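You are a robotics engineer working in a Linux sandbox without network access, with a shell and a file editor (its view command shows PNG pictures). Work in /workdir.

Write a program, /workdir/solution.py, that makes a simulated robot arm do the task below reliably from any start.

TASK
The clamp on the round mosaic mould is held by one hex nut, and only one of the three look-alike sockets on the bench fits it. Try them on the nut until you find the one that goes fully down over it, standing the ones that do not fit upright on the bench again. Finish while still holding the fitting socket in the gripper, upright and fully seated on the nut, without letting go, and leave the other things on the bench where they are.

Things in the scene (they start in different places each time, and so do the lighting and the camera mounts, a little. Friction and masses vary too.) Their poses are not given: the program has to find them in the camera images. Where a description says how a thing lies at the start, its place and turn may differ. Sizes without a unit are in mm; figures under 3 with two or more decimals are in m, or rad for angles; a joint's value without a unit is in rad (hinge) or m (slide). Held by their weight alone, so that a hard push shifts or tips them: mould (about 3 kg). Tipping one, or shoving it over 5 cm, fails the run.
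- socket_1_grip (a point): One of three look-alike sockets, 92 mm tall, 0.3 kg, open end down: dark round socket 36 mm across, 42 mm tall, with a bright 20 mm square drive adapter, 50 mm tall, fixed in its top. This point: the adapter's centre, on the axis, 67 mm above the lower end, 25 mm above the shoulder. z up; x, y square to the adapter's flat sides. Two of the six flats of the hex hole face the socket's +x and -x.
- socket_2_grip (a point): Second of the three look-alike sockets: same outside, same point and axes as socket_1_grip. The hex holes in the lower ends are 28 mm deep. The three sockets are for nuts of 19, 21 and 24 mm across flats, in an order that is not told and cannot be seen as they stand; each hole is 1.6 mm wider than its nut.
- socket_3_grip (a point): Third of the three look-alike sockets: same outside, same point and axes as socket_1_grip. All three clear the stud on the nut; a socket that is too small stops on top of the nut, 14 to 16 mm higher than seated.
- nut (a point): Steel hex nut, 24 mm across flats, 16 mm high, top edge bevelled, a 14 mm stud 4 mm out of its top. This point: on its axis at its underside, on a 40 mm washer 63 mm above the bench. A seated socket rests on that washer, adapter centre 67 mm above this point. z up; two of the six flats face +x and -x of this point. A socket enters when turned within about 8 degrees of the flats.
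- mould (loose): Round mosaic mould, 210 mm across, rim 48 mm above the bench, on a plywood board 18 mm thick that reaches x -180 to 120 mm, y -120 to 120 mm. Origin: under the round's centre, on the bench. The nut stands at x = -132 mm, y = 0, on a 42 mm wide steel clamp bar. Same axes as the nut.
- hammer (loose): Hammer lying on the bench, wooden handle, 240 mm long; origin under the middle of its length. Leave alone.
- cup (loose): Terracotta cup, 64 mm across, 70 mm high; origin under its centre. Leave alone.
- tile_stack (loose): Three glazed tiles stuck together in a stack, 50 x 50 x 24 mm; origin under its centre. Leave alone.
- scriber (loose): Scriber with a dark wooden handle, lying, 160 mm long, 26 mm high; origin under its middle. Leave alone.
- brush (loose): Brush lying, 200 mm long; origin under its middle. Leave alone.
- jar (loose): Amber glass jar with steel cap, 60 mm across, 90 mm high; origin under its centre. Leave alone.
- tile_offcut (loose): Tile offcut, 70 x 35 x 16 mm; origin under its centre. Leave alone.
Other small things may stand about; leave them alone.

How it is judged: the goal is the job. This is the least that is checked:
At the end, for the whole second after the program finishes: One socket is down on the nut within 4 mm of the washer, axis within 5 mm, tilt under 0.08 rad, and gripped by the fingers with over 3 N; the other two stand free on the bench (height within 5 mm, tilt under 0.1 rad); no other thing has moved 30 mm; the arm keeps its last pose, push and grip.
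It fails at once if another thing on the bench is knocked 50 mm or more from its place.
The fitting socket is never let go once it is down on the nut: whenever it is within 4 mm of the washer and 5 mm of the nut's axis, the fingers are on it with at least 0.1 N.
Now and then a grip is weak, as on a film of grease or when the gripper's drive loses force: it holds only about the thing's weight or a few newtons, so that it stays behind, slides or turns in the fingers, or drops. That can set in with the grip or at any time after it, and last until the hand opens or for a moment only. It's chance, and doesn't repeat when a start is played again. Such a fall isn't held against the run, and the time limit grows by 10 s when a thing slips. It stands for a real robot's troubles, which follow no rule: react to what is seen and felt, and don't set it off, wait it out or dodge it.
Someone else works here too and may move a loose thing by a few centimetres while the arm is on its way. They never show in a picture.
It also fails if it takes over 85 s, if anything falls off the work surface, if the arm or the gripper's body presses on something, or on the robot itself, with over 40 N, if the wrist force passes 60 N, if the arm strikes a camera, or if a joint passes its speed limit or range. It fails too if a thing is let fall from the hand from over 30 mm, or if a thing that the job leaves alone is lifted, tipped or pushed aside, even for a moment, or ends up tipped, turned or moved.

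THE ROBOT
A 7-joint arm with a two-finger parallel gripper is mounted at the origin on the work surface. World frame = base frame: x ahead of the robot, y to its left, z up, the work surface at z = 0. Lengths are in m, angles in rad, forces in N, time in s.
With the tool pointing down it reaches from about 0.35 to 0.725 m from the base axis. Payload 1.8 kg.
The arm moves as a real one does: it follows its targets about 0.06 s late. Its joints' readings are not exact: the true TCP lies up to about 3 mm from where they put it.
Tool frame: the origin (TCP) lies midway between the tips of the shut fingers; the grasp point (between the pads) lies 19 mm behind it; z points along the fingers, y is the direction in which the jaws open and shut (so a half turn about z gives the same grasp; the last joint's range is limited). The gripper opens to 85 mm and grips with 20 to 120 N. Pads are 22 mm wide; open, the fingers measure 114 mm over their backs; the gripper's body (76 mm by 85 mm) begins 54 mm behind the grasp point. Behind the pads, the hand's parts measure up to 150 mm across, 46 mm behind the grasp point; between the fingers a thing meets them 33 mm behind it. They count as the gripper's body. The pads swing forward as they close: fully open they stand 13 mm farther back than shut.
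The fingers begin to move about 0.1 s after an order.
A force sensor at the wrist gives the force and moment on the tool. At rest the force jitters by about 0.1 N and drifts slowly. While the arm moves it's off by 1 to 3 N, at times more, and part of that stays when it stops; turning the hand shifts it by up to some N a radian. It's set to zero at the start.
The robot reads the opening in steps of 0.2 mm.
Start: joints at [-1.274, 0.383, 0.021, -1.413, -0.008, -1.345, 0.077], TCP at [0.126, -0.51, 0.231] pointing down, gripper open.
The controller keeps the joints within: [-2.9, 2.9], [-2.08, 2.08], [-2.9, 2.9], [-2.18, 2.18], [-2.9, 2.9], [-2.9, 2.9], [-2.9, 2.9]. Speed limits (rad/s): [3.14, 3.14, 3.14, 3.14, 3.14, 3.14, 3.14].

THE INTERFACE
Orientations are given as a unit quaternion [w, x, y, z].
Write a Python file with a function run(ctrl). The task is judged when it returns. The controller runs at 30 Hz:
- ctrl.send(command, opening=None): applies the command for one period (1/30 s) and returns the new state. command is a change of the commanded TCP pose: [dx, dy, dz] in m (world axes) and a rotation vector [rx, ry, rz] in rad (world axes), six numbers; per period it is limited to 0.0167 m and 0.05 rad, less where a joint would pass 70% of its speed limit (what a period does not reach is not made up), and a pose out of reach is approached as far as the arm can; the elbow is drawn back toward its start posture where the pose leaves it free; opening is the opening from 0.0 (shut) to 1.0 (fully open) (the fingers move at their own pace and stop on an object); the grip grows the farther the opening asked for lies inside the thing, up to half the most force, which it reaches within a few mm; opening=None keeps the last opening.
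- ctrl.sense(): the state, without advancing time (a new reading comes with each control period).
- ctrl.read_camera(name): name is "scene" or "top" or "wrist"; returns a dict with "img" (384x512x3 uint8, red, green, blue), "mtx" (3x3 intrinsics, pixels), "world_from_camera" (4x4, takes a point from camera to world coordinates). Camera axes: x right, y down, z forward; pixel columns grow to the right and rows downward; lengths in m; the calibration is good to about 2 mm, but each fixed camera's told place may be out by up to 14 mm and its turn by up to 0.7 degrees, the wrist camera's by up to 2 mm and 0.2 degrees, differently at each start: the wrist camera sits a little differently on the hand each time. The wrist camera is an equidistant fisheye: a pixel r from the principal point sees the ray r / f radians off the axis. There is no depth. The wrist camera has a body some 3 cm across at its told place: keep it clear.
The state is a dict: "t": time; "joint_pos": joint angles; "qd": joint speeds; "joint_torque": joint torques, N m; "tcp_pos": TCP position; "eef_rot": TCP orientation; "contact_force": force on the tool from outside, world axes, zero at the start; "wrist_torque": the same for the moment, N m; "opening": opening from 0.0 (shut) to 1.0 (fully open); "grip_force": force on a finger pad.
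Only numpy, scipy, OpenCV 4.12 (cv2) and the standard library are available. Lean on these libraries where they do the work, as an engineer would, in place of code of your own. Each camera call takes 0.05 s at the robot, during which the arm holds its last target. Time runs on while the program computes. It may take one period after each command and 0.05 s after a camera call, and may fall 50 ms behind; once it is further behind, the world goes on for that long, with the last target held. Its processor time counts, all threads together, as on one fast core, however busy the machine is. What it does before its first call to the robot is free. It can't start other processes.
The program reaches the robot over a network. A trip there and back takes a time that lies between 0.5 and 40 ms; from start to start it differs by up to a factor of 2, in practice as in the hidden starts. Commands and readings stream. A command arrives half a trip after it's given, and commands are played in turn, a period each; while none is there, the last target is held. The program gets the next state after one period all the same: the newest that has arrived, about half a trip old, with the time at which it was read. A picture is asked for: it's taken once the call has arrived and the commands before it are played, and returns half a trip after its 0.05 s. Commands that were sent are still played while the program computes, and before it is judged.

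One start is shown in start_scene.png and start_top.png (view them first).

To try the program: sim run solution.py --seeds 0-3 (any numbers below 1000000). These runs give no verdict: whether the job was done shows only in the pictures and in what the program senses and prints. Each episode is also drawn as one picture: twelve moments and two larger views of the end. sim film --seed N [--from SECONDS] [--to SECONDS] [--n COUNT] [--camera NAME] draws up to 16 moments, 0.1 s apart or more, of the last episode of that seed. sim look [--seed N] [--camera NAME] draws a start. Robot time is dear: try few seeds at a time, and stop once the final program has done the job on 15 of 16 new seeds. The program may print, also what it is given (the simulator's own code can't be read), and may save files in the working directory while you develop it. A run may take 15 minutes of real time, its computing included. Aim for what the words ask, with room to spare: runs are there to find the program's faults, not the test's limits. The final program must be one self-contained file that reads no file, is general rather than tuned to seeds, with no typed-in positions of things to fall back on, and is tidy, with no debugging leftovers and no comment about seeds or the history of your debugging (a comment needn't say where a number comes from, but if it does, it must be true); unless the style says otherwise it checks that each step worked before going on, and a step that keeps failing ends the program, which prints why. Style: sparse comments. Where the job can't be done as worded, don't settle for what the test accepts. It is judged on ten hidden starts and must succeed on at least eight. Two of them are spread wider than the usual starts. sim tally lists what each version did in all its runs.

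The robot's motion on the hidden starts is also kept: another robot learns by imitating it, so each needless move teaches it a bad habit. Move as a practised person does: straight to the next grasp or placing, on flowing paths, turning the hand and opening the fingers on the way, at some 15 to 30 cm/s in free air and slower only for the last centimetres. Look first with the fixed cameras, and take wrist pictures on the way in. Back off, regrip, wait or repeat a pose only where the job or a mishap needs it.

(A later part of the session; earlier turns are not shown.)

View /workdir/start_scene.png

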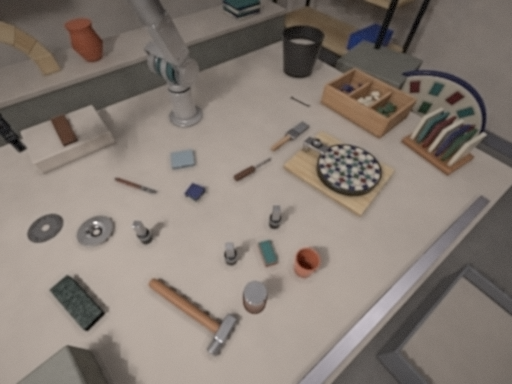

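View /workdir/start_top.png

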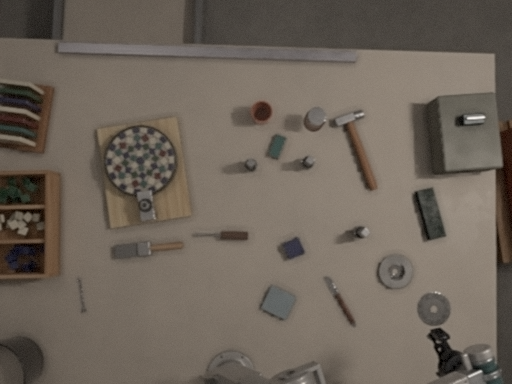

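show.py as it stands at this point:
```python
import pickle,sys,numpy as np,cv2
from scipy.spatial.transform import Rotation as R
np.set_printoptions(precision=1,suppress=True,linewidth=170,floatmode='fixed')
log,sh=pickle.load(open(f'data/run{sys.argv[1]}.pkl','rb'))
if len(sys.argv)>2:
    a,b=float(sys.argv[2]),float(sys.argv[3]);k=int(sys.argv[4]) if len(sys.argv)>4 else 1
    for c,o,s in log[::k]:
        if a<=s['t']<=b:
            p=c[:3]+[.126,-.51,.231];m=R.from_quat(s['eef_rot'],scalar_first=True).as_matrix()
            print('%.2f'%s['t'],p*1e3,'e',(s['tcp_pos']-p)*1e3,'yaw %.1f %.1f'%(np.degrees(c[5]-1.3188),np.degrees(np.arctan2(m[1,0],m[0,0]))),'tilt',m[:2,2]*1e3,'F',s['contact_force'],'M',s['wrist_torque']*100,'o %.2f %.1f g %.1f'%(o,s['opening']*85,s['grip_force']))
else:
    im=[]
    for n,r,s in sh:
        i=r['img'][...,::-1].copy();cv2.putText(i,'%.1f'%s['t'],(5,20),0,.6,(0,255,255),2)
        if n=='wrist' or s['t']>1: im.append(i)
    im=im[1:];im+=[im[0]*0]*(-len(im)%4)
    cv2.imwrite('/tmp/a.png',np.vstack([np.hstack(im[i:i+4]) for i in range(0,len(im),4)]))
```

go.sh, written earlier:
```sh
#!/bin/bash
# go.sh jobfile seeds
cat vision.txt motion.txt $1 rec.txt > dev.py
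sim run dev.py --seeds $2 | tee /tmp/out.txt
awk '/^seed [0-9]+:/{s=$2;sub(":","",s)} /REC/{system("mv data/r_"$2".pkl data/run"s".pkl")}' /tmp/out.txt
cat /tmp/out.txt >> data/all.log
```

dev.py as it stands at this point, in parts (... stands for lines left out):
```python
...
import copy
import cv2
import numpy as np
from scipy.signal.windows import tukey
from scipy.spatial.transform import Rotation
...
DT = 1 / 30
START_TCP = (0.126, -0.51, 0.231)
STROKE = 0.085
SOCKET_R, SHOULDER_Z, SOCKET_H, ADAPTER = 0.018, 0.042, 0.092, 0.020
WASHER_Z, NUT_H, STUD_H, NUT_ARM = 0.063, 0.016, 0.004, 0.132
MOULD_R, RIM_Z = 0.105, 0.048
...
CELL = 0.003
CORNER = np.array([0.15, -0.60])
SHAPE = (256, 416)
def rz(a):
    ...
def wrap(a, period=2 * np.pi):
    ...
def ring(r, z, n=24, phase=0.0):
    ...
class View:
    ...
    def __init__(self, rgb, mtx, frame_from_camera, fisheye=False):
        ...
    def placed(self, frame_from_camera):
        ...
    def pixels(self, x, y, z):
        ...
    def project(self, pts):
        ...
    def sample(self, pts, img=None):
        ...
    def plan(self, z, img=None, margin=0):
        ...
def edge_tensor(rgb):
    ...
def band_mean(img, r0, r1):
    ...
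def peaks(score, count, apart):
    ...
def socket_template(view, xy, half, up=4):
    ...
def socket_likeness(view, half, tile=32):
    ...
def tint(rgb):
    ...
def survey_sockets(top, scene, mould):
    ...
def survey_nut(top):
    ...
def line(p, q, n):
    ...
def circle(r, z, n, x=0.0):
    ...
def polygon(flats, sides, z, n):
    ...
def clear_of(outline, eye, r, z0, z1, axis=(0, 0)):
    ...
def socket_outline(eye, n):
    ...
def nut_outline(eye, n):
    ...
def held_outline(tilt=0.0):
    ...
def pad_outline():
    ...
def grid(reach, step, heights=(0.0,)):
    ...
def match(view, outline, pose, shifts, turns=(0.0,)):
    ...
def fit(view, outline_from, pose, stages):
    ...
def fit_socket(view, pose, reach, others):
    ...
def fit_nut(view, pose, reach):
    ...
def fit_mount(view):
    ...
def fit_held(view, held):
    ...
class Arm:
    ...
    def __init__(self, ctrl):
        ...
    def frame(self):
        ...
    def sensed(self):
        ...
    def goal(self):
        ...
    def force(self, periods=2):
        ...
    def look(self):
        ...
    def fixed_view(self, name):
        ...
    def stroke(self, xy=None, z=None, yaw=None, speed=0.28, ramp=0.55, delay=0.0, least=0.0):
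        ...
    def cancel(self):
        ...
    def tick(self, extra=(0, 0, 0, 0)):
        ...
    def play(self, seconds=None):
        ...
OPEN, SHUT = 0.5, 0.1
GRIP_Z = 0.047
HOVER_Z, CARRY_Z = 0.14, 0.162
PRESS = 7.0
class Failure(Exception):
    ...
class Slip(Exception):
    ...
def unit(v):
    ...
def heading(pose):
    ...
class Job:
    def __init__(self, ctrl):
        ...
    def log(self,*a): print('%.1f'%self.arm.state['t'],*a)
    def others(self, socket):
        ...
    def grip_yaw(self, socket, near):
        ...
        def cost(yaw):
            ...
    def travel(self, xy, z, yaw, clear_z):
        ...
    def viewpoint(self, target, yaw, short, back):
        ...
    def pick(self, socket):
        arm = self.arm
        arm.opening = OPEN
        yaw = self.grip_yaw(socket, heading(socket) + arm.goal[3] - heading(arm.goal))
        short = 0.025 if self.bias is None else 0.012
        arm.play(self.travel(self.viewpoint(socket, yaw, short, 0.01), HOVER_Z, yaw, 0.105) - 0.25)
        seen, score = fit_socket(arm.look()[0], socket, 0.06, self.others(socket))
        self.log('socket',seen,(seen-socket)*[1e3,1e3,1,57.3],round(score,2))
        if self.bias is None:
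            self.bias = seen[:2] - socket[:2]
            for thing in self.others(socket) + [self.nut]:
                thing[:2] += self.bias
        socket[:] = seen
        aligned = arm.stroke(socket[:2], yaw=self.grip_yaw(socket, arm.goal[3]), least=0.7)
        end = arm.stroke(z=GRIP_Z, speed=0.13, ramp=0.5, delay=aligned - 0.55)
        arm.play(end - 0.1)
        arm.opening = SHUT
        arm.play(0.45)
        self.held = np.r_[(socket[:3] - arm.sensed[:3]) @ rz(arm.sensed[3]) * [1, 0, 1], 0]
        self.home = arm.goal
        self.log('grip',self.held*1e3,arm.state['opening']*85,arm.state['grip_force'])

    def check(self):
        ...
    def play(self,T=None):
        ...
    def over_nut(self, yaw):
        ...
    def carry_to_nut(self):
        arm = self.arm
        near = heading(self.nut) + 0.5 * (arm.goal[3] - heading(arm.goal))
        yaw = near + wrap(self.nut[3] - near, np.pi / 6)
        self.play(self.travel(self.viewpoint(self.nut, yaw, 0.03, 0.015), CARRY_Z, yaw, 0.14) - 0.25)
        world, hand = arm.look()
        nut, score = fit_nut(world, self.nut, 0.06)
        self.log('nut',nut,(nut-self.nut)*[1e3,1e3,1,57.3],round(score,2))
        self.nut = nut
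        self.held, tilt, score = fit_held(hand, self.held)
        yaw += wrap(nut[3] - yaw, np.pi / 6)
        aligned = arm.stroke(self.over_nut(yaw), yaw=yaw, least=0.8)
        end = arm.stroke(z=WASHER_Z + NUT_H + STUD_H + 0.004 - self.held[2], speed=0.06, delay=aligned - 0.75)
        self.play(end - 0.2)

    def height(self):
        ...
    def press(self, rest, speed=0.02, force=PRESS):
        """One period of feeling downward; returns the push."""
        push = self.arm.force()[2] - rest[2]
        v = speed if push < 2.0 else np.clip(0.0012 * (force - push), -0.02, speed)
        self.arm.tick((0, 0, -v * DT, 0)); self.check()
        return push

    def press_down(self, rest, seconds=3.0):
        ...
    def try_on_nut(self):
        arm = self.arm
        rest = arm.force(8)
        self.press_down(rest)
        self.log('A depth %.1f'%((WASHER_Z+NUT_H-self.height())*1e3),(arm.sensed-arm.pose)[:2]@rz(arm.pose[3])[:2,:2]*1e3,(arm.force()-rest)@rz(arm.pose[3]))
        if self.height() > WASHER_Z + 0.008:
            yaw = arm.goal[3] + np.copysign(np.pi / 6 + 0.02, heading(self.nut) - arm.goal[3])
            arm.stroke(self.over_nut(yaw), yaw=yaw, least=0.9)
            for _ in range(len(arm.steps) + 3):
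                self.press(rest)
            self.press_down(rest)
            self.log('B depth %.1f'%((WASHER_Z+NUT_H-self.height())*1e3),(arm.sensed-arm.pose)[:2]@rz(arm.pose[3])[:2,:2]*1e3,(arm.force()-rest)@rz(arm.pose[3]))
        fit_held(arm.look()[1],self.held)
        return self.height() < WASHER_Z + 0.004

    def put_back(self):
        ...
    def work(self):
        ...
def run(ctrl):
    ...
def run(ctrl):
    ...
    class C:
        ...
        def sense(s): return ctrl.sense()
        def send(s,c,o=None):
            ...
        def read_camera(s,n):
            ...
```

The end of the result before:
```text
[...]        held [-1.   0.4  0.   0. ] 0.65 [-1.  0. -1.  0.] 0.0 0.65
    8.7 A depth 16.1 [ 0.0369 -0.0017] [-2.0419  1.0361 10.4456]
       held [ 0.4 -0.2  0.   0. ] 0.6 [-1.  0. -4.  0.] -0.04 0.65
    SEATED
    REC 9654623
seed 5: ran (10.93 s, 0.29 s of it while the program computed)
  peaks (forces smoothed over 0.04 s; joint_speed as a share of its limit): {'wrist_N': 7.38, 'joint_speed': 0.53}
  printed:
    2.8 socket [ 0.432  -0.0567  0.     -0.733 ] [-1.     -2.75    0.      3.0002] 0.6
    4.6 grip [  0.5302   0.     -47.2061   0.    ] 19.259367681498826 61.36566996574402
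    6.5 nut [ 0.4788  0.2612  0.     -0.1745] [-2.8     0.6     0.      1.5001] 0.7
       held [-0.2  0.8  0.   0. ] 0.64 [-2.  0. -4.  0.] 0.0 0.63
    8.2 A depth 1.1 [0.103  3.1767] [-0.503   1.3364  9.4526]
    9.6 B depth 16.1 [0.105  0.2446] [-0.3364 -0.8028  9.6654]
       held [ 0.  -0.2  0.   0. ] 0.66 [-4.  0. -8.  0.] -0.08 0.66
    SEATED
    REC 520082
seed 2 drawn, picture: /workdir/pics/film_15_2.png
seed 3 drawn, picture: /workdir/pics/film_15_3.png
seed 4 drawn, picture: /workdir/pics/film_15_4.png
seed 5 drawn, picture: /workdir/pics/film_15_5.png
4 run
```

```bash
cd /workdir; python show.py 2 13.1 13.3 2;python show.py 3 13.2 13.4 2; python show.py 3 29 36 3; python show.py 2; cp /tmp/a.png /tmp/b.png; python show.py 3
```

View /workdir/pics/film_15_2.png

View /tmp/a.png

```text
13.14 [ 517.1 -157.3  140.0] e [-1.0 11.2 -0.7] yaw 31.3 27.0 tilt [-1.8  0.6] F [0.1 1.8 0.9] M [-1.7 -0.7 -1.6] o 0.50 42.6 g 0.0
13.21 [ 516.1 -168.8  140.0] e [-0.9 10.5 -0.1] yaw 35.5 31.3 tilt [-0.8 -0.3] F [-0.3  0.8 -0.6] M [-1.1 -0.9 -0.6] o 0.50 42.6 g 0.0
13.28 [ 515.2 -179.5  140.0] e [-1.2  9.4  0.0] yaw 39.4 35.3 tilt [-0.6  0.1] F [-0.3  3.0  0.2] M [ 0.4 -1.1  0.5] o 0.50 42.6 g 0.0
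13.24 [520.2 -50.2 140.0] e [-9.3 15.7  0.4] yaw -27.2 -24.7 tilt [-4.4  2.6] F [-1.9  0.2 -0.3] M [ 3.8  1.8 -0.8] o 0.50 42.6 g 0.0
13.31 [528.4 -65.7 140.0] e [-9.9 17.0  0.2] yaw -30.7 -27.9 tilt [-4.9  2.9] F [-1.9 -0.2  0.1] M [ 2.3  1.4 -0.0] o 0.50 42.6 g 0.0
13.38 [537.1 -81.9 140.0] e [-10.2  17.4   0.2] yaw -34.4 -31.5 tilt [-5.0  2.6] F [ 0.4 -0.7  2.0] M [ 3.5  2.5 -0.5] o 0.50 42.6 g 0.0
29.07 [ 552.2 -416.8   50.7] e [-0.3  0.4  3.4] yaw -134.0 -134.6 tilt [-0.2  0.5] F [-0.0 -1.0 -1.0] M [-0.1  0.7  1.2] o 0.50 42.6 g 0.0
29.18 [ 552.2 -416.8   47.6] e [-0.3  0.3  1.4] yaw -134.0 -134.6 tilt [-0.3  0.3] F [ 0.2 -0.9 -0.8] M [ 0.7 -0.6  1.0] o 0.50 42.6 g 0.0
29.27 [ 552.2 -416.8   47.0] e [-0.3  0.1  0.3] yaw -134.0 -134.6 tilt [-0.3 -0.2] F [ 0.4 -1.1  0.1] M [-1.3 -2.0  1.5] o 0.10 42.6 g 0.0
29.38 [ 552.2 -416.8   47.0] e [-0.6  0.2 -0.9] yaw -134.0 -134.6 tilt [-1.4  0.7] F [ 0.3 -0.9  0.1] M [-1.6 -1.0  0.8] o 0.10 30.6 g 0.0
29.48 [ 552.2 -416.8   47.0] e [-0.5 -0.3 -1.3] yaw -134.0 -134.1 tilt [-1.7 -0.6] F [ 0.0 -0.8  1.2] M [-1.3 -5.1  0.8] o 0.10 19.5 g 60.8
29.57 [ 552.2 -416.8   47.0] e [-0.4 -0.3 -1.3] yaw -134.0 -134.1 tilt [-2.0 -0.6] F [ 0.3 -0.8  3.0] M [ 2.1 -0.0  1.4] o 0.10 19.5 g 61.3
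29.68 [ 552.2 -416.8   47.1] e [-0.5 -0.2 -1.4] yaw -134.0 -134.3 tilt [-1.7 -0.5] F [ 1.2 -1.2  1.3] M [-10.7 -12.1   1.8] o 0.10 19.5 g 61.0
29.77 [ 552.2 -416.8   50.3] e [-0.8  0.1 -4.5] yaw -134.0 -134.5 tilt [-1.3  1.7] F [ 0.9 -1.3 -3.4] M [-14.5  -3.9   1.4] o 0.10 19.5 g 60.6
29.88 [ 552.2 -416.8   61.0] e [ -2.6   2.7 -12.1] yaw -134.0 -134.7 tilt [-4.1 11.5] F [ 1.4 -0.8 -5.0] M [  3.5 -10.3   0.7] o 0.10 19.5 g 60.5
29.98 [ 552.2 -416.8   80.0] e [ -5.8   3.0 -16.7] yaw -134.0 -134.6 tilt [-14.0  12.1] F [-1.3 -0.8 -4.3] M [ 6.7 10.7  0.2] o 0.10 19.5 g 60.4
30.07 [ 552.2 -416.5  104.5] e [ -3.9   1.2 -18.1] yaw -134.0 -134.6 tilt [-8.3  7.0] F [-0.1 -0.5 -4.8] M [-3.0  0.9  1.4] o 0.10 19.5 g 60.4
30.18 [ 551.8 -414.4  129.0] e [ -2.9  -0.7 -16.7] yaw -133.6 -134.5 tilt [-5.7  5.0] F [ 0.6 -1.3 -2.8] M [0.0 0.6 1.0] o 0.10 19.5 g 60.4
30.27 [ 550.5 -408.5  148.0] e [ -2.7  -4.4 -12.5] yaw -132.7 -134.0 tilt [-5.5  1.8] F [-0.9 -1.9 -2.5] M [-7.1 -2.3  0.9] o 0.10 19.5 g 60.4
30.38 [ 548.2 -397.4  158.7] e [-2.1 -9.2 -5.9] yaw -131.0 -132.9 tilt [-3.8  0.3] F [ 0.0 -1.8 -2.6] M [-3.0  3.7  0.9] o 0.10 19.5 g 60.4
30.48 [ 544.6 -380.7  161.9] e [ -0.5 -14.3   0.5] yaw -128.4 -130.8 tilt [-0.2 -5.3] F [ 0.1 -2.5 -3.0] M [-7.6  6.2 -0.1] o 0.10 19.5 g 60.5
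30.57 [ 540.1 -359.0  162.0] e [  1.0 -15.4   1.0] yaw -125.0 -127.8 tilt [ 1.1 -0.7] F [ 1.4 -2.6 -3.6] M [-3.4 -3.7  1.0] o 0.10 19.5 g 60.4
30.68 [ 534.7 -333.6  162.0] e [  1.7 -16.6   0.9] yaw -121.0 -124.1 tilt [0.9 0.3] F [ 0.8 -1.1 -3.5] M [-4.0 -0.9  1.4] o 0.10 19.5 g 60.5
30.77 [ 529.0 -306.5  162.0] e [  2.1 -17.2   1.2] yaw -116.8 -120.0 tilt [1.1 0.1] F [ 1.2 -1.7 -2.3] M [-2.6 -1.8  0.6] o 0.10 19.5 g 60.5
30.88 [ 523.2 -279.2  162.0] e [  2.6 -16.5   1.4] yaw -112.6 -115.8 tilt [2.0 1.2] F [ 1.4 -0.8 -3.4] M [ 0.4 -1.2  1.4] o 0.10 19.5 g 60.5
30.98 [ 517.4 -252.0  162.0] e [  3.0 -16.1   1.6] yaw -108.3 -111.4 tilt [1.9 0.4] F [ 0.1 -0.5 -2.5] M [-1.1 -0.9  1.6] o 0.10 19.5 g 60.5
31.07 [ 511.7 -224.7  162.0] e [  3.3 -15.4   1.7] yaw -104.1 -107.1 tilt [2.2 0.6] F [ 1.9 -1.1 -2.9] M [ 1.5 -0.9 -0.6] o 0.10 19.5 g 60.5
31.18 [ 505.9 -197.5  162.0] e [  3.6 -14.8   1.9] yaw -99.8 -102.8 tilt [2.4 0.4] F [-0.4 -0.0 -3.1] M [-0.2 -1.0 -1.1] o 0.10 19.5 g 60.5
31.27 [ 500.2 -170.2  162.0] e [  3.8 -14.3   2.0] yaw -95.6 -98.5 tilt [2.5 0.3] F [-0.1  0.3 -3.6] M [-0.6  1.1  0.7] o 0.10 19.5 g 60.5
31.38 [ 494.4 -142.9  162.0] e [  3.9 -13.8   2.0] yaw -91.3 -94.2 tilt [2.9 1.1] F [ 1.8 -0.0 -4.0] M [ 3.3 -0.5  0.9] o 0.10 19.5 g 60.5
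31.48 [ 488.7 -115.7  162.0] e [  3.7 -14.3   2.2] yaw -87.1 -90.0 tilt [ 2.5 -0.1] F [ 0.1 -0.2 -4.4] M [1.8 0.4 0.7] o 0.10 19.5 g 60.5
31.57 [482.9 -88.4 162.0] e [  3.6 -14.2   2.2] yaw -82.8 -85.7 tilt [2.7 0.3] F [ 0.5 -0.8 -3.0] M [0.9 0.7 0.6] o 0.10 19.5 g 60.5
31.68 [477.2 -61.2 162.0] e [  3.6 -14.1   2.3] yaw -78.6 -81.5 tilt [2.8 0.4] F [ 0.9  1.0 -3.3] M [ 0.8  0.6 -1.3] o 0.10 19.5 g 60.5
31.77 [471.4 -33.9 162.0] e [  3.5 -14.3   2.4] yaw -74.3 -77.3 tilt [2.9 0.2] F [-0.2 -1.1 -3.8] M [-0.1 -0.6 -0.5] o 0.10 19.5 g 60.5
31.88 [465.6  -6.6 162.0] e [  3.5 -14.2   2.4] yaw -70.1 -73.0 tilt [3.0 0.4] F [ 0.0  0.6 -5.3] M [2.4 0.4 0.6] o 0.10 19.5 g 60.5
31.98 [459.9  20.6 162.0] e [  3.4 -14.3   2.4] yaw -65.8 -68.8 tilt [3.1 0.5] F [-0.4 -0.8 -3.5] M [ 0.1  1.5 -0.8] o 0.10 19.5 g 60.5
32.08 [454.1  47.9 162.0] e [  3.4 -14.3   2.5] yaw -61.6 -64.5 tilt [3.2 0.6] F [-0.1 -0.6 -3.6] M [-0.5  0.2 -0.3] o 0.10 19.5 g 60.5
32.17 [448.4  75.1 162.0] e [  3.3 -14.3   2.5] yaw -57.3 -60.3 tilt [3.1 0.7] F [-0.9 -0.0 -3.2] M [ 1.1 -0.4 -0.3] o 0.10 19.5 g 60.5
32.27 [442.6 102.4 162.0] e [  3.3 -14.3   2.5] yaw -53.1 -56.0 tilt [3.1 0.8] F [ 1.3  0.4 -3.3] M [ 1.1 -0.1 -0.5] o 0.10 19.5 g 60.5
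32.38 [436.9 129.6 162.0] e [  3.3 -14.3   2.5] yaw -48.8 -51.8 tilt [3.1 0.9] F [-1.6 -0.7 -3.4] M [ 1.3 -0.1  0.3] o 0.10 19.5 g 60.5
32.48 [431.1 156.9 162.0] e [  2.9 -14.5   2.7] yaw -44.6 -47.5 tilt [5.4 1.3] F [-0.3 -1.1 -3.5] M [ 0.5 -2.7  1.6] o 0.10 19.5 g 60.5
32.58 [425.3 184.1 162.0] e [  0.2 -15.5   2.4] yaw -40.4 -43.3 tilt [ 0.8 -0.6] F [ 0.9 -0.9 -4.3] M [2.9 1.8 0.2] o 0.10 19.5 g 60.5
32.67 [419.8 210.4 162.0] e [ -0.7 -15.5   2.4] yaw -36.3 -39.1 tilt [-0.8 -2.2] F [ 1.2 -0.1 -3.1] M [2.7 3.4 1.1] o 0.10 19.5 g 60.5
32.77 [414.9 233.5 162.0] e [ -0.7 -13.0   2.5] yaw -32.7 -35.1 tilt [ 0.7 -0.6] F [-0.3  0.9 -2.8] M [3.3 1.2 0.0] o 0.10 19.5 g 60.5
32.88 [411.0 251.9 162.0] e [-0.9 -8.7  2.5] yaw -29.8 -31.8 tilt [2.6 3.5] F [-1.1  0.9 -3.8] M [12.0  0.8  0.4] o 0.10 19.5 g 60.5
32.98 [408.3 264.9 162.0] e [-1.5 -5.9  2.5] yaw -27.8 -29.3 tilt [2.3 2.8] F [-1.2 -0.5 -3.8] M [6.4 6.6 0.5] o 0.10 19.5 g 60.5
33.14 [406.7 272.5 162.0] e [-2.9  1.2  1.4] yaw -26.6 -27.4 tilt [-1.8  6.2] F [-2.0  1.4 -3.4] M [22.0 14.2  0.4] o 0.10 19.5 g 60.5
33.24 [406.6 277.2 161.9] e [-0.8 -5.3  1.1] yaw -26.0 -27.0 tilt [-0.3 -5.6] F [-0.6  0.5 -3.0] M [ 2.0  1.1 -0.1] o 0.10 19.5 g 60.5
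33.34 [407.6 281.0 161.1] e [ 2.4 -9.0  1.3] yaw -25.7 -27.0 tilt [ 2.6 -8.0] F [-0.3 -0.8 -2.9] M [-0.4 -1.6 -0.8] o 0.10 19.5 g 60.5
33.44 [408.8 284.4 158.9] e [ 1.4 -6.6  2.0] yaw -25.4 -26.6 tilt [ 0.5 -4.1] F [ 0.1 -0.3 -3.9] M [ 1.4 -0.8  1.0] o 0.10 19.5 g 60.4
33.54 [410.0 287.7 155.1] e [-1.5 -2.6  2.4] yaw -25.2 -25.9 tilt [-1.3 -2.9] F [-0.4 -0.4 -3.0] M [-1.7  0.4 -0.3] o 0.10 19.5 g 60.4
33.64 [411.2 291.1 150.1] e [-3.0  1.4  3.0] yaw -24.9 -25.4 tilt [-2.2  2.7] F [-0.8  1.6 -3.7] M [ 8.2  5.6 -0.3] o 0.10 19.5 g 60.4
33.74 [412.4 294.4 144.6] e [-3.5  3.2  3.2] yaw -24.7 -25.0 tilt [-2.1  5.1] F [-0.4  1.1 -3.2] M [ 6.8  6.1 -1.0] o 0.10 19.5 g 60.4
33.84 [413.2 296.6 139.6] e [-1.7  2.5  2.7] yaw -24.5 -24.8 tilt [0.7 3.2] F [-0.3  1.5 -3.5] M [ 3.5  1.0 -0.5] o 0.10 19.5 g 60.4
33.94 [413.3 296.9 135.8] e [0.1 1.4 2.4] yaw -24.5 -25.0 tilt [1.5 1.6] F [-0.9  0.6 -4.2] M [ 4.3  4.5 -0.5] o 0.10 19.5 g 60.4
34.04 [413.3 296.9 132.9] e [1.8 0.6 3.2] yaw -24.5 -25.1 tilt [4.0 1.0] F [-0.5 -0.2 -3.4] M [0.2 1.4 0.1] o 0.10 19.5 g 60.4
34.14 [413.3 296.9 130.1] e [2.4 0.2 3.4] yaw -24.5 -25.2 tilt [4.5 1.1] F [ 0.1 -0.0 -3.7] M [-1.5 -2.1 -0.9] o 0.10 19.5 g 60.4
34.24 [413.3 296.9 128.0] e [ 1.5 -0.2  2.4] yaw -24.5 -25.2 tilt [1.7 1.1] F [-0.7  0.2 -4.1] M [ 2.2  3.9 -0.2] o 0.10 19.5 g 60.4
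34.34 [413.3 296.9 126.0] e [ 0.4 -0.3  2.0] yaw -24.5 -25.2 tilt [-1.0 -0.0] F [-0.6  0.2 -3.8] M [-1.1  6.0  1.6] o 0.10 19.5 g 60.4
34.44 [413.3 296.9 124.0] e [0.1 0.0 1.8] yaw -24.5 -25.1 tilt [-0.4 -0.0] F [-1.0  0.0 -3.3] M [ 1.3  0.8 -0.6] o 0.10 19.5 g 60.4
34.54 [413.3 296.9 122.0] e [0.0 0.1 1.8] yaw -24.5 -25.1 tilt [ 0.1 -0.2] F [-0.7  0.0 -0.8] M [ 0.1 11.2  1.5] o 0.10 19.5 g 60.6
34.64 [413.3 296.9 120.5] e [0.7 2.0 1.2] yaw -24.5 -25.1 tilt [2.9 5.3] F [ 0.4  1.5 -4.3] M [18.6 -7.2 -0.7] o 0.10 19.5 g 60.6
34.74 [413.3 296.9 118.5] e [-0.0  2.2  1.5] yaw -24.5 -24.9 tilt [3.1 2.4] F [-0.0  0.4 -3.7] M [ 13.9 -10.5   1.0] o 0.10 19.5 g 60.6
34.84 [413.3 296.9 116.5] e [-0.2  2.5  1.7] yaw -24.5 -25.3 tilt [3.8 1.2] F [ 0.6  1.1 -3.1] M [ 14.6 -25.1  -0.9] o 0.10 19.5 g 60.6
34.94 [413.3 296.9 114.5] e [-0.1  2.2  1.7] yaw -24.5 -25.3 tilt [2.8 2.4] F [ 1.1  1.6 -2.8] M [ 33.3 -33.0  -0.9] o 0.10 19.5 g 60.4
35.04 [413.3 296.9 112.5] e [-0.0  2.2  1.8] yaw -24.5 -25.2 tilt [2.5 2.7] F [ 0.9  2.3 -3.4] M [ 44.2 -40.0  -1.7] o 0.10 19.5 g 60.4
35.14 [413.3 296.9 110.5] e [0.0 2.1 1.8] yaw -24.5 -25.2 tilt [2.1 3.2] F [ 1.4  2.4 -2.5] M [ 57.4 -48.2  -1.2] o 0.10 19.5 g 60.3
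35.24 [413.3 296.9 108.5] e [0.0 2.1 1.9] yaw -24.5 -25.2 tilt [1.8 3.5] F [ 1.9  3.2 -3.1] M [ 71.2 -56.3  -2.6] o 0.10 19.5 g 60.3
35.34 [413.3 296.9 106.5] e [0.1 2.0 2.0] yaw -24.5 -25.1 tilt [1.7 3.5] F [1.5 4.1 2.5] M [ 78.7 -44.3  -2.8] o 0.10 19.5 g 60.9
35.44 [413.3 296.9 106.4] e [0.1 2.0 2.0] yaw -24.5 -25.1 tilt [2.6 3.7] F [0.3 3.9 6.3] M [ 74.1 -21.7  -4.5] o 0.10 19.5 g 60.9
```

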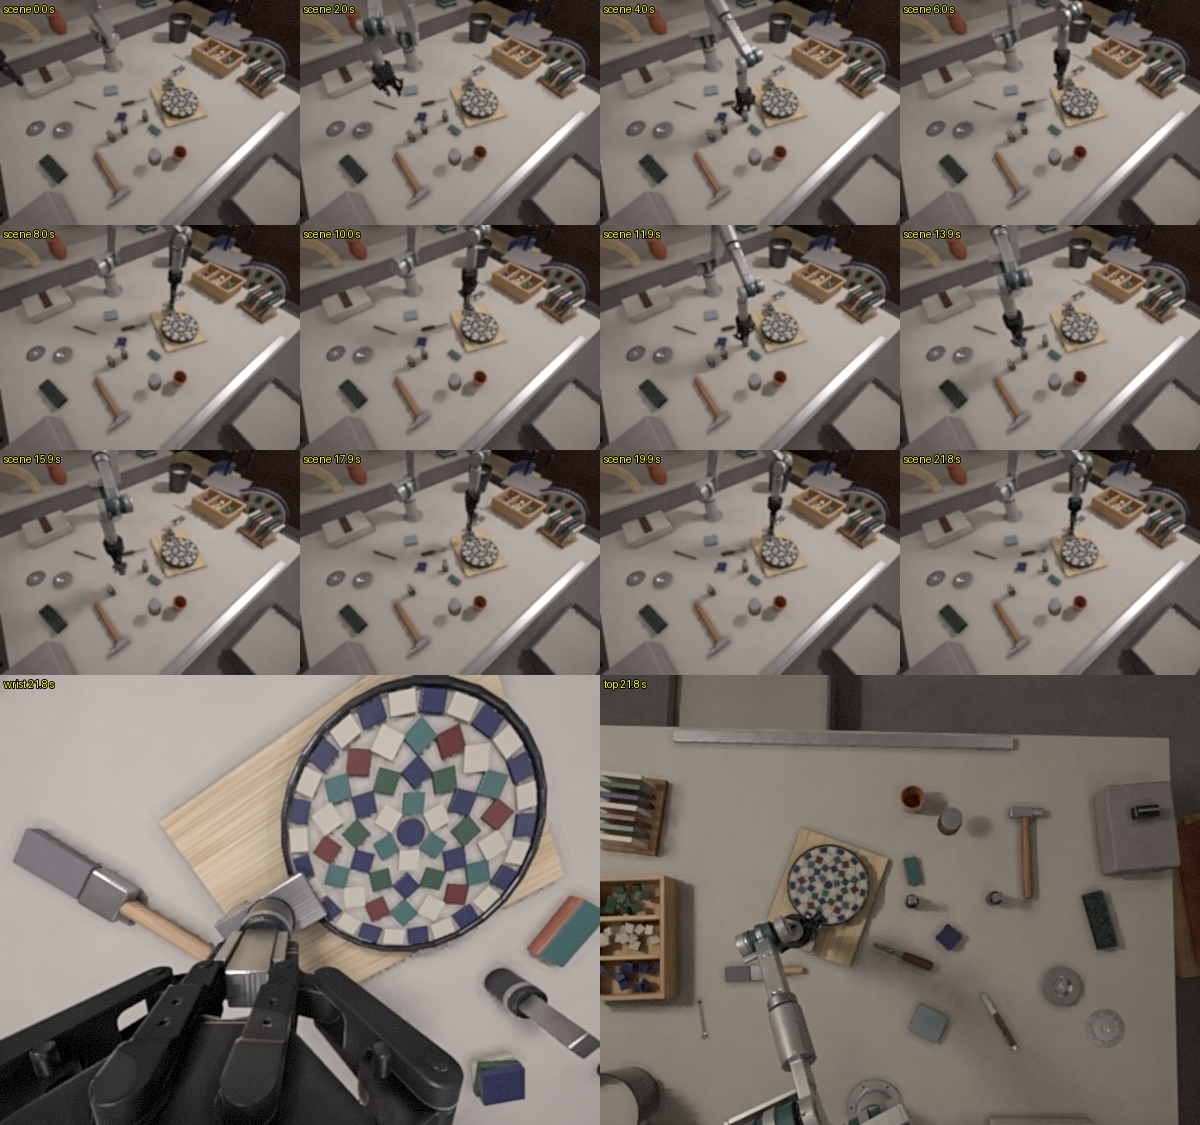

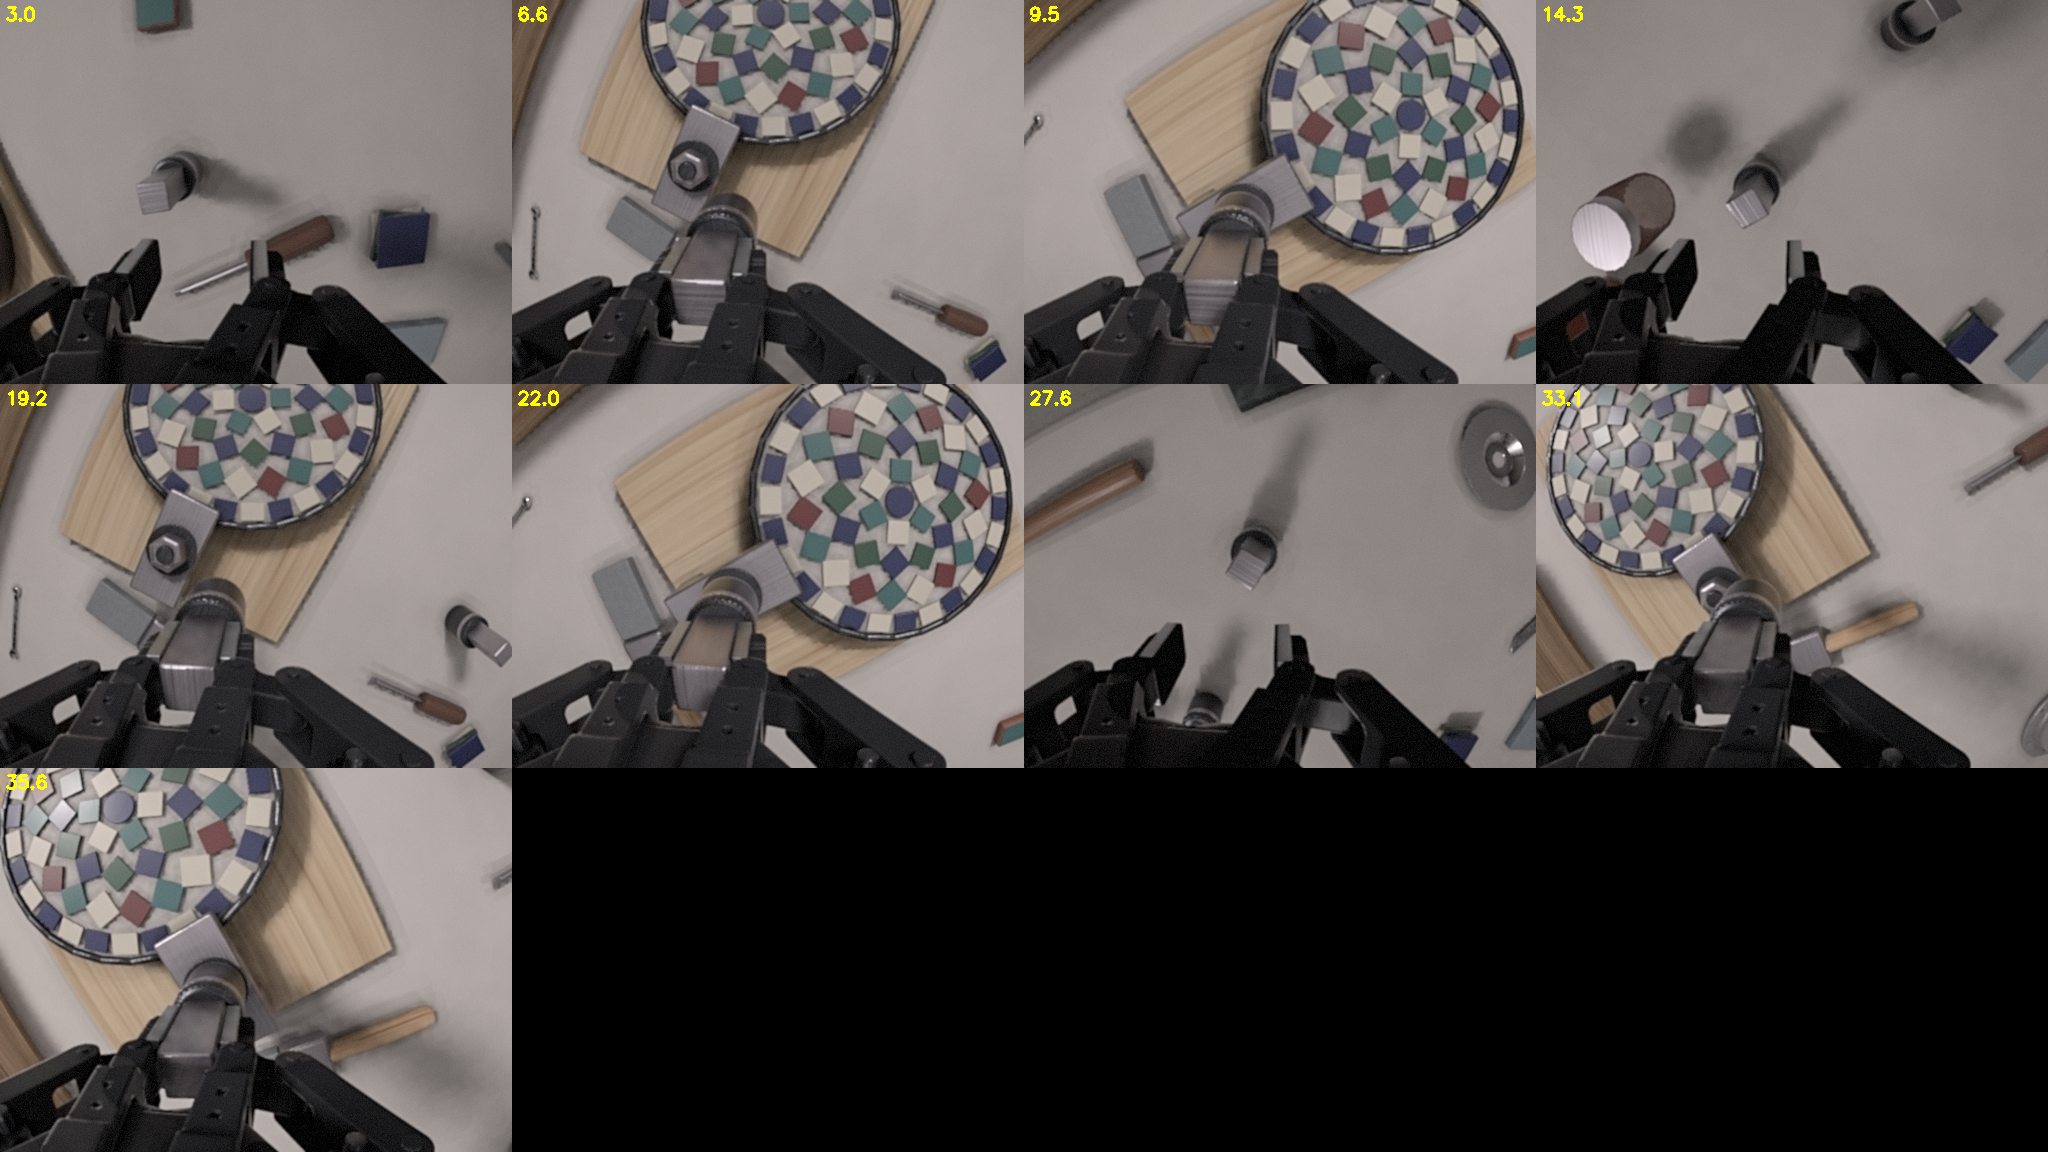

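```bash
cd /workdir; python - <<'E'
s=open('job2.txt').read()
s=s.replace("heading(socket) + arm.goal[3] - heading(arm.goal))","heading(socket) + 0.3 * (arm.goal[3] - heading(arm.goal)))")
s=s.replace("near = heading(self.nut) + 0.5 * (arm.goal[3] - heading(arm.goal))","near = heading(self.nut) + 0.15")
s=s.replace("yaw = arm.goal[3] + np.copysign(np.pi / 6 + 0.02, heading(self.nut) - arm.goal[3])","yaw = arm.goal[3] - np.pi / 6 - 0.02")
s=s.replace("""        arm.play(end - 0.1)
        arm.opening = SHUT""","""        while arm.pose[2]>0.118: arm.tick()
        seen, score = fit_socket(arm.look()[0], socket, 0.006, [])
        self.log('socket2',(seen-socket)*[1e3,1e3,1,57.3],round(score,2))
        socket[:] = seen
        arm.stroke(socket[:2], yaw=arm.goal[3]+wrap(socket[3]-arm.goal[3],np.pi/2), least=0.5)
        arm.play(len(arm.steps)*DT - 0.1)
        arm.opening = SHUT""")
s=s.replace("""        self.arm.tick((0, 0, -v * DT, 0)); self.check()""","""        give = 0.1 * (self.arm.sensed - self.arm.pose)[:2] * (0.03 < self.height() < WASHER_Z + NUT_H - 0.005)
        self.arm.tick(np.r_[give, -v * DT, 0]); self.check()""")
open('job2.txt','w').write(s)
E
./go.sh job2.txt 6-13 | grep -v drawn
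```

```text
seed 6: ran (20.79 s, 0.14 s of it while the program computed)
  peaks (forces smoothed over 0.04 s; joint_speed as a share of its limit): {'wrist_N': 8.61, 'joint_speed': 0.3}
  printed:
    2.6 socket [ 0.4625 -0.1035  0.     -0.8203] [ 0.5     6.5     0.     -2.0001] 0.58
    3.3 socket2 [0.25   0.25   0.     4.0003] 0.57
    4.5 grip [  0.4723   0.     -47.1527   0.    ] 19.259367681498826 62.4311363697052
    6.3 nut [ 0.5606  0.1987  0.     -0.1047] [ 1.4 -1.6  0.   0. ] 0.68
       held [0.2 0.4 0.  0. ] 0.66 [-1.  0. -3.  0.] 0.0 0.68
    8.0 A depth 0.7 [ 0.0846 -1.5979] [-1.6635 -0.3731  8.8829]
    9.2 B depth 0.6 [0.2918 1.1627] [1.4258 1.1112 6.955 ]
       held [ 0.4 -0.4  0.   0. ] 0.69 [ 0.  0. -1.  0.] 0.0 0.67
    12.0 down 0.07253922966495019
    13.2 socket [ 0.5258 -0.163   0.     -0.4363] [ 0.25   -0.5     0.     -4.0003] 0.62
    13.8 socket2 [ 0.5  -0.75  0.    0.  ] 0.62
    15.0 grip [ -0.0487   0.     -47.4446   0.    ] 19.259367681498826 62.001410722732544
    17.0 nut [ 0.5608  0.1989  0.     -0.1134] [ 0.2  0.2  0.  -0.5] 0.69
       held [-0.4  0.4  0.   0. ] 0.66 [-1.  0. -2.  0.] 0.0 0.67
    19.4 A depth 16.2 [0.1898 0.0001] [-1.9378  0.327   8.9525]
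       held [ 0.4 -0.4  0.   0. ] 0.66 [-2.  0. -5.  0.] -0.04 0.69
    SEATED
    REC 6572527
seed 7: ran (33.06 s, 0.17 s of it while the program computed)
  peaks (forces smoothed over 0.04 s; joint_speed as a share of its limit): {'wrist_N': 7.66, 'joint_speed': 0.3}
  printed:
    3.1 socket [ 0.59   -0.0562  0.      0.6632] [-4.      2.75    0.     17.0013] 0.59
    3.7 socket2 [ 1.     -0.25    0.      2.0001] 0.62
    4.9 grip [  0.9637  -0.     -46.5672   0.    ] 19.259367681498826 61.32293701171875
    6.7 nut [ 0.5248  0.2428  0.     -0.2269] [ 3.2 -0.8  0.   0.5] 0.68
       held [-1.2  0.   0.   0. ] 0.61 [-1.  0.  0.  0.] 0.0 0.6
    8.4 A depth 2.2 [-0.6647 -0.1888] [-2.9337  1.4523  9.2017]
    9.7 B depth 0.8 [-0.3736  0.3694] [0.5078 0.7382 7.4576]
       held [1.2 0.  0.  0. ] 0.63 [ 0.  0. -2.  0.] 0.0 0.62
    12.4 down 0.034491097666927706
    13.9 socket [ 0.5245 -0.1425  0.      0.0873] [0.5    1.75   0.     8.0006] 0.63
    14.6 socket2 [ 0.     -0.75    0.     -2.0001] 0.64
    15.8 grip [  0.2221  -0.     -47.0409   0.    ] 19.259367681498826 62.49301314353943
    17.9 nut [ 0.5246  0.2426  0.     -0.2269] [-0.2 -0.2  0.   0. ] 0.68
       held [-1.   0.2  0.   0. ] 0.59 [2. 0. 4. 0.] 0.04 0.61
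    19.5 A depth 0.4 [ 0.2899 -0.2279] [-1.9271  0.5043  8.5533]
    20.7 B depth 0.6 [-0.2904  0.5212] [0.2103 0.3058 6.8317]
       held [1.2 0.2 0.  0. ] 0.62 [ 0.  0. -2.  0.] 0.0 0.63
    23.8 down 0.0240409251462681
    25.0 socket [ 0.519  -0.2395  0.     -0.192 ] [-1.      0.75    0.      4.0003] 0.61
    25.6 socket2 [ 0.25   -0.25    0.      1.0001] 0.62
    26.8 grip [  0.139    0.     -47.1524   0.    ] 19.259367681498826 62.7090847492218
    29.3 nut [ 0.5248  0.2426  0.     -0.2269] [0.2 0.  0.  0. ] 0.68
       held [-0.8  0.   0.   0. ] 0.62 [2. 0. 4. 0.] 0.04 0.62
    31.7 A depth 16.2 [ 0.381  -0.0611] [-1.8779  0.5347 10.0281]
       held [1.  0.8 0.  0. ] 0.53 [-1.  0. -3.  0.] -0.04 0.58
    SEATED
    REC 5143410
seed 8: ran (22.93 s, 0.14 s of it while the program computed)
  peaks (forces smoothed over 0.04 s; joint_speed as a share of its limit): {'wrist_N': 8.64, 'joint_speed': 0.37}; upsets: ['socket_1 was moved 16 mm at 2.0 s']
  printed:
    2.9 socket [ 0.458  -0.0128  0.     -0.0698] [-4.      7.25    0.     -1.0001] 0.56
    3.5 socket2 [ 0.25 -0.25  0.    0.  ] 0.58
    4.7 grip [  1.1648  -0.     -47.1388   0.    ] 19.259367681498826 62.034727334976196
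    6.3 nut [0.4847 0.2341 0.     0.2182] [-0.4 -2.6  0.   0. ] 0.66
       held [-1.   0.4  0.   0. ] 0.65 [-1.  0.  0.  0.] 0.0 0.65
    7.9 A depth 1.0 [0.2036 0.2717] [-1.69    0.1142  8.3812]
    9.1 B depth 2.0 [0.1692 0.0556] [-0.223  -1.7201  5.6932]
       held [0.4 0.2 0.  0. ] 0.67 [1. 0. 1. 0.] 0.0 0.67
    11.6 down 0.07561196814349913
    13.5 socket [ 0.3552 -0.2415  0.      0.7156] [12.25   12.25    0.      8.0006] 0.55
    14.1 socket2 [ 0.25   -0.25    0.      3.0002] 0.64
    15.3 grip [  0.1597   0.     -46.988    0.    ] 19.259367681498826 62.660486698150635
    15.4 SLIP 26.227672398090363 19.68735362997658
    17.8 nut [0.4847 0.2339 0.     0.2443] [ 0.     -0.2     0.      1.5001] 0.66
       held [-1.6 -0.4  0.   0. ] 0.11 [  0.   0. -32.   0.] 0.16 0.17
    21.6 A depth 43.4 [-0.0339  0.1602] [0.0111 0.3711 7.1976]
       held [2. 1. 0. 0.] 0.26 [-4.  0.  1.  0.] 0.0 0.4
    SEATED
    REC 2684470
seed 9: ran (35.84 s, 0.21 s of it while the program computed)
  peaks (forces smoothed over 0.04 s; joint_speed as a share of its limit): {'wrist_N': 7.54, 'joint_speed': 0.36}; upsets: ['socket_1 was moved 22 mm at 2.6 s']
  printed:
    2.9 socket [ 0.4915 -0.0572  0.      0.4538] [-35.5    -16.25     0.      11.0008] 0.52
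    3.6 socket2 [ 0.5    -0.5     0.     -5.0004] 0.58
    4.8 grip [ -0.0435  -0.     -47.0987   0.    ] 19.259367681498826 62.08360433578491
    6.6 nut [0.4693 0.2716 0.     0.2356] [16.6     8.4     0.      3.0002] 0.66
       held [-1.4  0.2  0.   0. ] 0.66 [-2.  0. -1.  0.] 0.0 0.67
    8.3 A depth 0.4 [ 0.2264 -0.0417] [-1.2799  0.2423 10.0658]
    9.5 B depth 0.7 [ 0.4602 -0.4654] [ 1.526  -0.2618  6.4281]
       held [0. 0. 0. 0.] 0.62 [0. 0. 0. 0.] 0.0 0.62
    12.3 down 0.0795181229924502
    14.1 socket [ 0.631  -0.2342  0.     -0.4189] [ 21.5    11.      0.    -27.002] 0.6
    14.9 socket2 [ 0.5    -0.25    0.     -5.0004] 0.52
    16.1 grip [  0.4284  -0.     -46.4777   0.    ] 19.259367681498826 63.47733020782471
    18.8 nut [0.4695 0.2714 0.     0.2269] [ 0.2 -0.2  0.  -0.5] 0.66
       held [0.2 0.4 0.  0. ] 0.63 [-1.  0. -2.  0.] 0.0 0.65
    20.4 A depth 0.9 [ 0.2153 -0.4792] [-1.0051  0.5059  8.9179]
    21.6 B depth 2.1 [ 0.2745 -0.0563] [1.7081 0.2597 5.2692]
       held [0.2 0.  0.  0. ] 0.64 [0. 0. 0. 0.] 0.0 0.63
    25.2 down 0.01144247804471532
    27.3 socket [ 0.324  -0.3135  0.      0.6109] [22.5     8.75    0.      2.0001] 0.52
    28.0 socket2 [ 0.5    -0.5     0.     -1.0001] 0.55
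    29.2 grip [  0.4417   0.     -47.2215   0.    ] 19.68735362997658 60.697101037949324
    32.0 nut [0.4695 0.2714 0.     0.2356] [0.  0.  0.  0.5] 0.65
       held [-1.   0.6  0.   0. ] 0.69 [-1.  0.  0.  0.] 0.0 0.67
    34.4 A depth 16.2 [0.081 0.009] [-1.7591  0.176  10.1402]
       held [0.  0.2 0.  0. ] 0.6 [1. 0. 2. 0.] 0.0 0.61
    SEATED
    REC 9680402
seed 10: ran (33.04 s, 0.23 s of it while the program computed)
  peaks (forces smoothed over 0.04 s; joint_speed as a share of its limit): {'wrist_N': 9.46, 'joint_speed': 0.35}
  printed:
    2.9 socket [ 0.4702 -0.0412  0.     -0.1745] [ -0.75   -3.25    0.    -13.001] 0.59
    3.5 socket2 [ 0.5    -1.      0.      2.0001] 0.61
    4.7 grip [  1.0661   0.     -47.1415   0.    ] 19.259367681498826 61.915329694747925
    6.3 nut [ 0.5273  0.1774  0.     -0.2967] [ 0.2 -2.8  0.   0. ] 0.66
       held [-0.4  1.   0.   0. ] 0.65 [-2.  0. -3.  0.] 0.0 0.65
    8.0 A depth 2.2 [0.4412 0.6297] [-0.9808 -0.2831  7.8017]
    9.2 B depth 0.6 [-0.4182  1.0163] [0.2722 0.6083 7.0328]
       held [ 0. -1.  0.  0.] 0.67 [0. 0. 0. 0.] 0.0 0.64
    11.7 down 0.03456801771857532
    13.1 socket [ 0.4527 -0.185   0.     -0.0349] [ 2.5   -1.75   0.    13.001] 0.63
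    13.8 socket2 [ 0.75   -1.      0.     -6.0004] 0.61
    15.0 grip [  0.1501   0.     -47.429    0.    ] 19.259367681498826 62.12062954902649
    17.0 nut [ 0.5271  0.177   0.     -0.2705] [-0.2    -0.4     0.      1.5001] 0.67
       held [0. 1. 0. 0.] 0.65 [-1.  0. -2.  0.] 0.0 0.66
    18.6 A depth 0.3 [ 0.9189 -1.6448] [-1.772  -0.2637 10.0715]
    19.8 B depth 0.3 [-1.0621  0.4522] [-1.1715 -0.0367  7.5438]
       held [ 0.  -0.8  0.   0. ] 0.64 [-4.  0. -7.  0.] -0.04 0.62
    22.9 down -0.019408637838232157
    24.4 socket [ 0.625  -0.1847  0.      0.384 ] [ 2.75   -2.5     0.      7.0005] 0.61
    25.0 socket2 [ 1.25   -0.5     0.     -4.0003] 0.63
    26.2 grip [  0.2673   0.     -47.6283   0.    ] 19.259367681498826 62.04936861991882
    28.4 nut [ 0.5275  0.1768  0.     -0.2618] [ 0.4 -0.2  0.   0.5] 0.62
       held [-0.4  0.8  0.   0. ] 0.6 [-3.  0. -4.  0.] 0.0 0.6
    30.0 A depth 0.6 [ 0.6364 -1.9572] [-1.4412 -0.531   8.5715]
    31.7 B depth 16.1 [0.1083 0.1436] [-0.8362  0.2657  9.1931]
       held [-0.2 -0.6  0.   0. ] 0.63 [-4.  0. -7.  0.] -0.04 0.61
    SEATED
    REC 8813531
seed 11: ran (10.78 s, 0.15 s of it while the program computed)
  peaks (forces smoothed over 0.04 s; joint_speed as a share of its limit): {'wrist_N': 7.48, 'joint_speed': 0.19}
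  printed:
    2.8 socket [ 0.521  -0.076   0.     -0.7854] [15.      1.      0.     -6.0004] 0.57
    3.4 socket2 [ 1.     -0.5     0.      3.0002] 0.57
    4.6 grip [  0.5099   0.     -47.1594   0.    ] 19.259367681498826 62.64585614204407
    7.0 nut [ 0.3922  0.3579  0.     -0.384 ] [ 1.2 -2.6  0.   0.5] 0.67
       held [-0.6  0.   0.   0. ] 0.66 [-1.  0. -1.  0.] 0.0 0.69
    9.4 A depth 16.2 [-0.0087  0.0819] [-1.2384 -0.024  10.0067]
       held [0. 0. 0. 0.] 0.63 [0. 0. 0. 0.] 0.0 0.63
    SEATED
    REC 3977027
seed 12: ran (35.74 s, 0.24 s of it while the program computed)
  peaks (forces smoothed over 0.04 s; joint_speed as a share of its limit): {'wrist_N': 8.82, 'joint_speed': 0.53}
  printed:
    3.1 socket [ 0.5368 -0.0085  0.      0.192 ] [ -3.25   -12.5      0.     -10.0007] 0.58
    3.7 socket2 [ 0.75 -0.25  0.    0.  ] 0.63
    4.9 grip [  0.2522  -0.     -47.1898   0.    ] 19.259367681498826 62.0335578918457
    6.8 nut [ 0.4156  0.2928  0.     -0.2618] [-3.   0.   0.   0.5] 0.65
       held [-0.4  0.8  0.   0. ] 0.62 [-1.  0. -1.  0.] 0.0 0.6
    8.4 A depth 0.4 [ 0.3649 -0.2783] [-1.3682  0.6103 10.5007]
    9.6 B depth 0.4 [-0.5302  0.887 ] [-1.0963  0.8545  7.3821]
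       held [ 0.  -0.6  0.   0. ] 0.68 [0. 0. 0. 0.] 0.0 0.68
    12.4 down 0.09612526773000729
    13.8 socket [ 0.5827 -0.1405  0.     -0.5411] [  0.       2.       0.     -34.0025] 0.59
    14.7 socket2 [ 0.5    -0.25    0.      1.0001] 0.61
    15.9 grip [  0.1433  -0.     -46.5708   0.    ] 19.259367681498826 62.442866563797
    18.3 nut [ 0.4156  0.293   0.     -0.2618] [0.  0.2 0.  0. ] 0.66
       held [0.  0.6 0.  0. ] 0.68 [0. 0. 0. 0.] 0.0 0.65
    20.0 A depth 0.7 [ 0.094  -0.8344] [-1.7383  0.0011 10.0142]
    21.3 B depth 2.1 [-0.1018  0.2072] [-0.4429 -0.3685  5.3083]
       held [ 0.2 -0.4  0.   0. ] 0.69 [ 0.  0. -1.  0.] 0.0 0.67
    24.6 down 0.04265578825160543
    26.1 socket [ 0.5333 -0.3063  0.     -0.8901] [  0.5      0.25     0.     -30.0022] 0.58
    27.1 socket2 [-0.25   -0.75    0.      2.0001] 0.58
    28.2 grip [  0.1182   0.     -46.7877   0.    ] 19.259367681498826 62.430328130722046
    31.2 nut [ 0.4154  0.2928  0.     -0.2618] [-0.2 -0.2  0.   0. ] 0.66
       held [0.  0.6 0.  0. ] 0.64 [-1.  0. -1.  0.] 0.0 0.62
    33.0 A depth 3.0 [0.3859 0.3796] [-1.1161  0.3984  9.3165]
    34.3 B depth 16.1 [0.376  0.2254] [-0.9986 -0.6035  9.196 ]
       held [ 0.  -0.4  0.   0. ] 0.68 [0. 0. 0. 0.] 0.0 0.67
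    SEATED
    REC 4012849
seed 13: ran (35.74 s, 0.17 s of it while the program computed)
  peaks (forces smoothed over 0.04 s; joint_speed as a share of its limit): {'wrist_N': 8.82, 'joint_speed': 0.3}; upsets: ['socket_1 was moved 32 mm at 1.7 s']
  printed:
    2.9 socket [ 0.5675 -0.1407  0.     -0.2967] [-16.5     -8.75     0.      -2.0001] 0.58
    3.5 socket2 [ 0.75   -0.5     0.     -6.0004] 0.63
    4.7 grip [  0.1394   0.     -47.0489   0.    ] 19.259367681498826 62.34480142593384
    7.2 nut [ 0.5154  0.336   0.     -0.1833] [ 0.4    -6.6     0.      2.5002] 0.67
       held [-0.4  0.4  0.   0. ] 0.63 [-1.  0. -1.  0.] 0.0 0.6
    8.8 A depth 0.5 [1.1111 2.0044] [-1.1803  0.127   8.988 ]
    10.2 B depth 2.0 [-0.297   0.3059] [-0.7009 -0.4956  4.825 ]
       held [0.6 0.  0.  0. ] 0.69 [ 0.  0. -1.  0.] 0.0 0.69
    13.6 down 0.04471593675529906
    15.0 socket [ 0.4315 -0.2192  0.     -0.384 ] [-16.     -27.5      0.      -1.0001] 0.55
    15.7 socket2 [-0.5     0.      0.     -1.0001] 0.6
    16.9 grip [  0.3365   0.     -47.3384   0.    ] 19.259367681498826 61.90979719161987
    19.6 nut [ 0.5152  0.336   0.     -0.1745] [-0.2  0.   0.   0.5] 0.68
       held [-0.2  0.4  0.   0. ] 0.67 [-1.  0. -2.  0.] 0.0 0.67
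    21.2 A depth 0.7 [0.5308 1.381 ] [-2.2446  0.686   9.8965]
    22.4 B depth 0.4 [0.1691 0.6253] [-0.7496 -0.0595  8.1457]
       held [ 0.  -0.6  0.   0. ] 0.68 [0. 0. 0. 0.] 0.0 0.65
    26.1 down 0.0182630053997615
    27.2 socket [ 0.4833 -0.2875  0.     -0.9425] [ -0.25     0.25     0.     -15.0011] 0.6
    27.8 socket2 [ 0.75 -1.25  0.    0.  ] 0.56
    29.0 grip [ -0.0106   0.     -46.4842   0.    ] 19.259367681498826 63.338974714279175
    31.9 nut [ 0.5152  0.3358  0.     -0.192 ] [ 0.     -0.2     0.     -1.0001] 0.68
       held [-0.6  0.4  0.   0. ] 0.67 [-1.  0. -1.  0.] 0.0 0.66
    34.4 A depth 16.2 [0.1833 0.0292] [-2.2683  0.1067  9.9599]
       held [0.8 0.4 0.  0. ] 0.62 [-2.  0. -4.  0.] -0.04 0.67
    SEATED
    REC 224895
8 run
```

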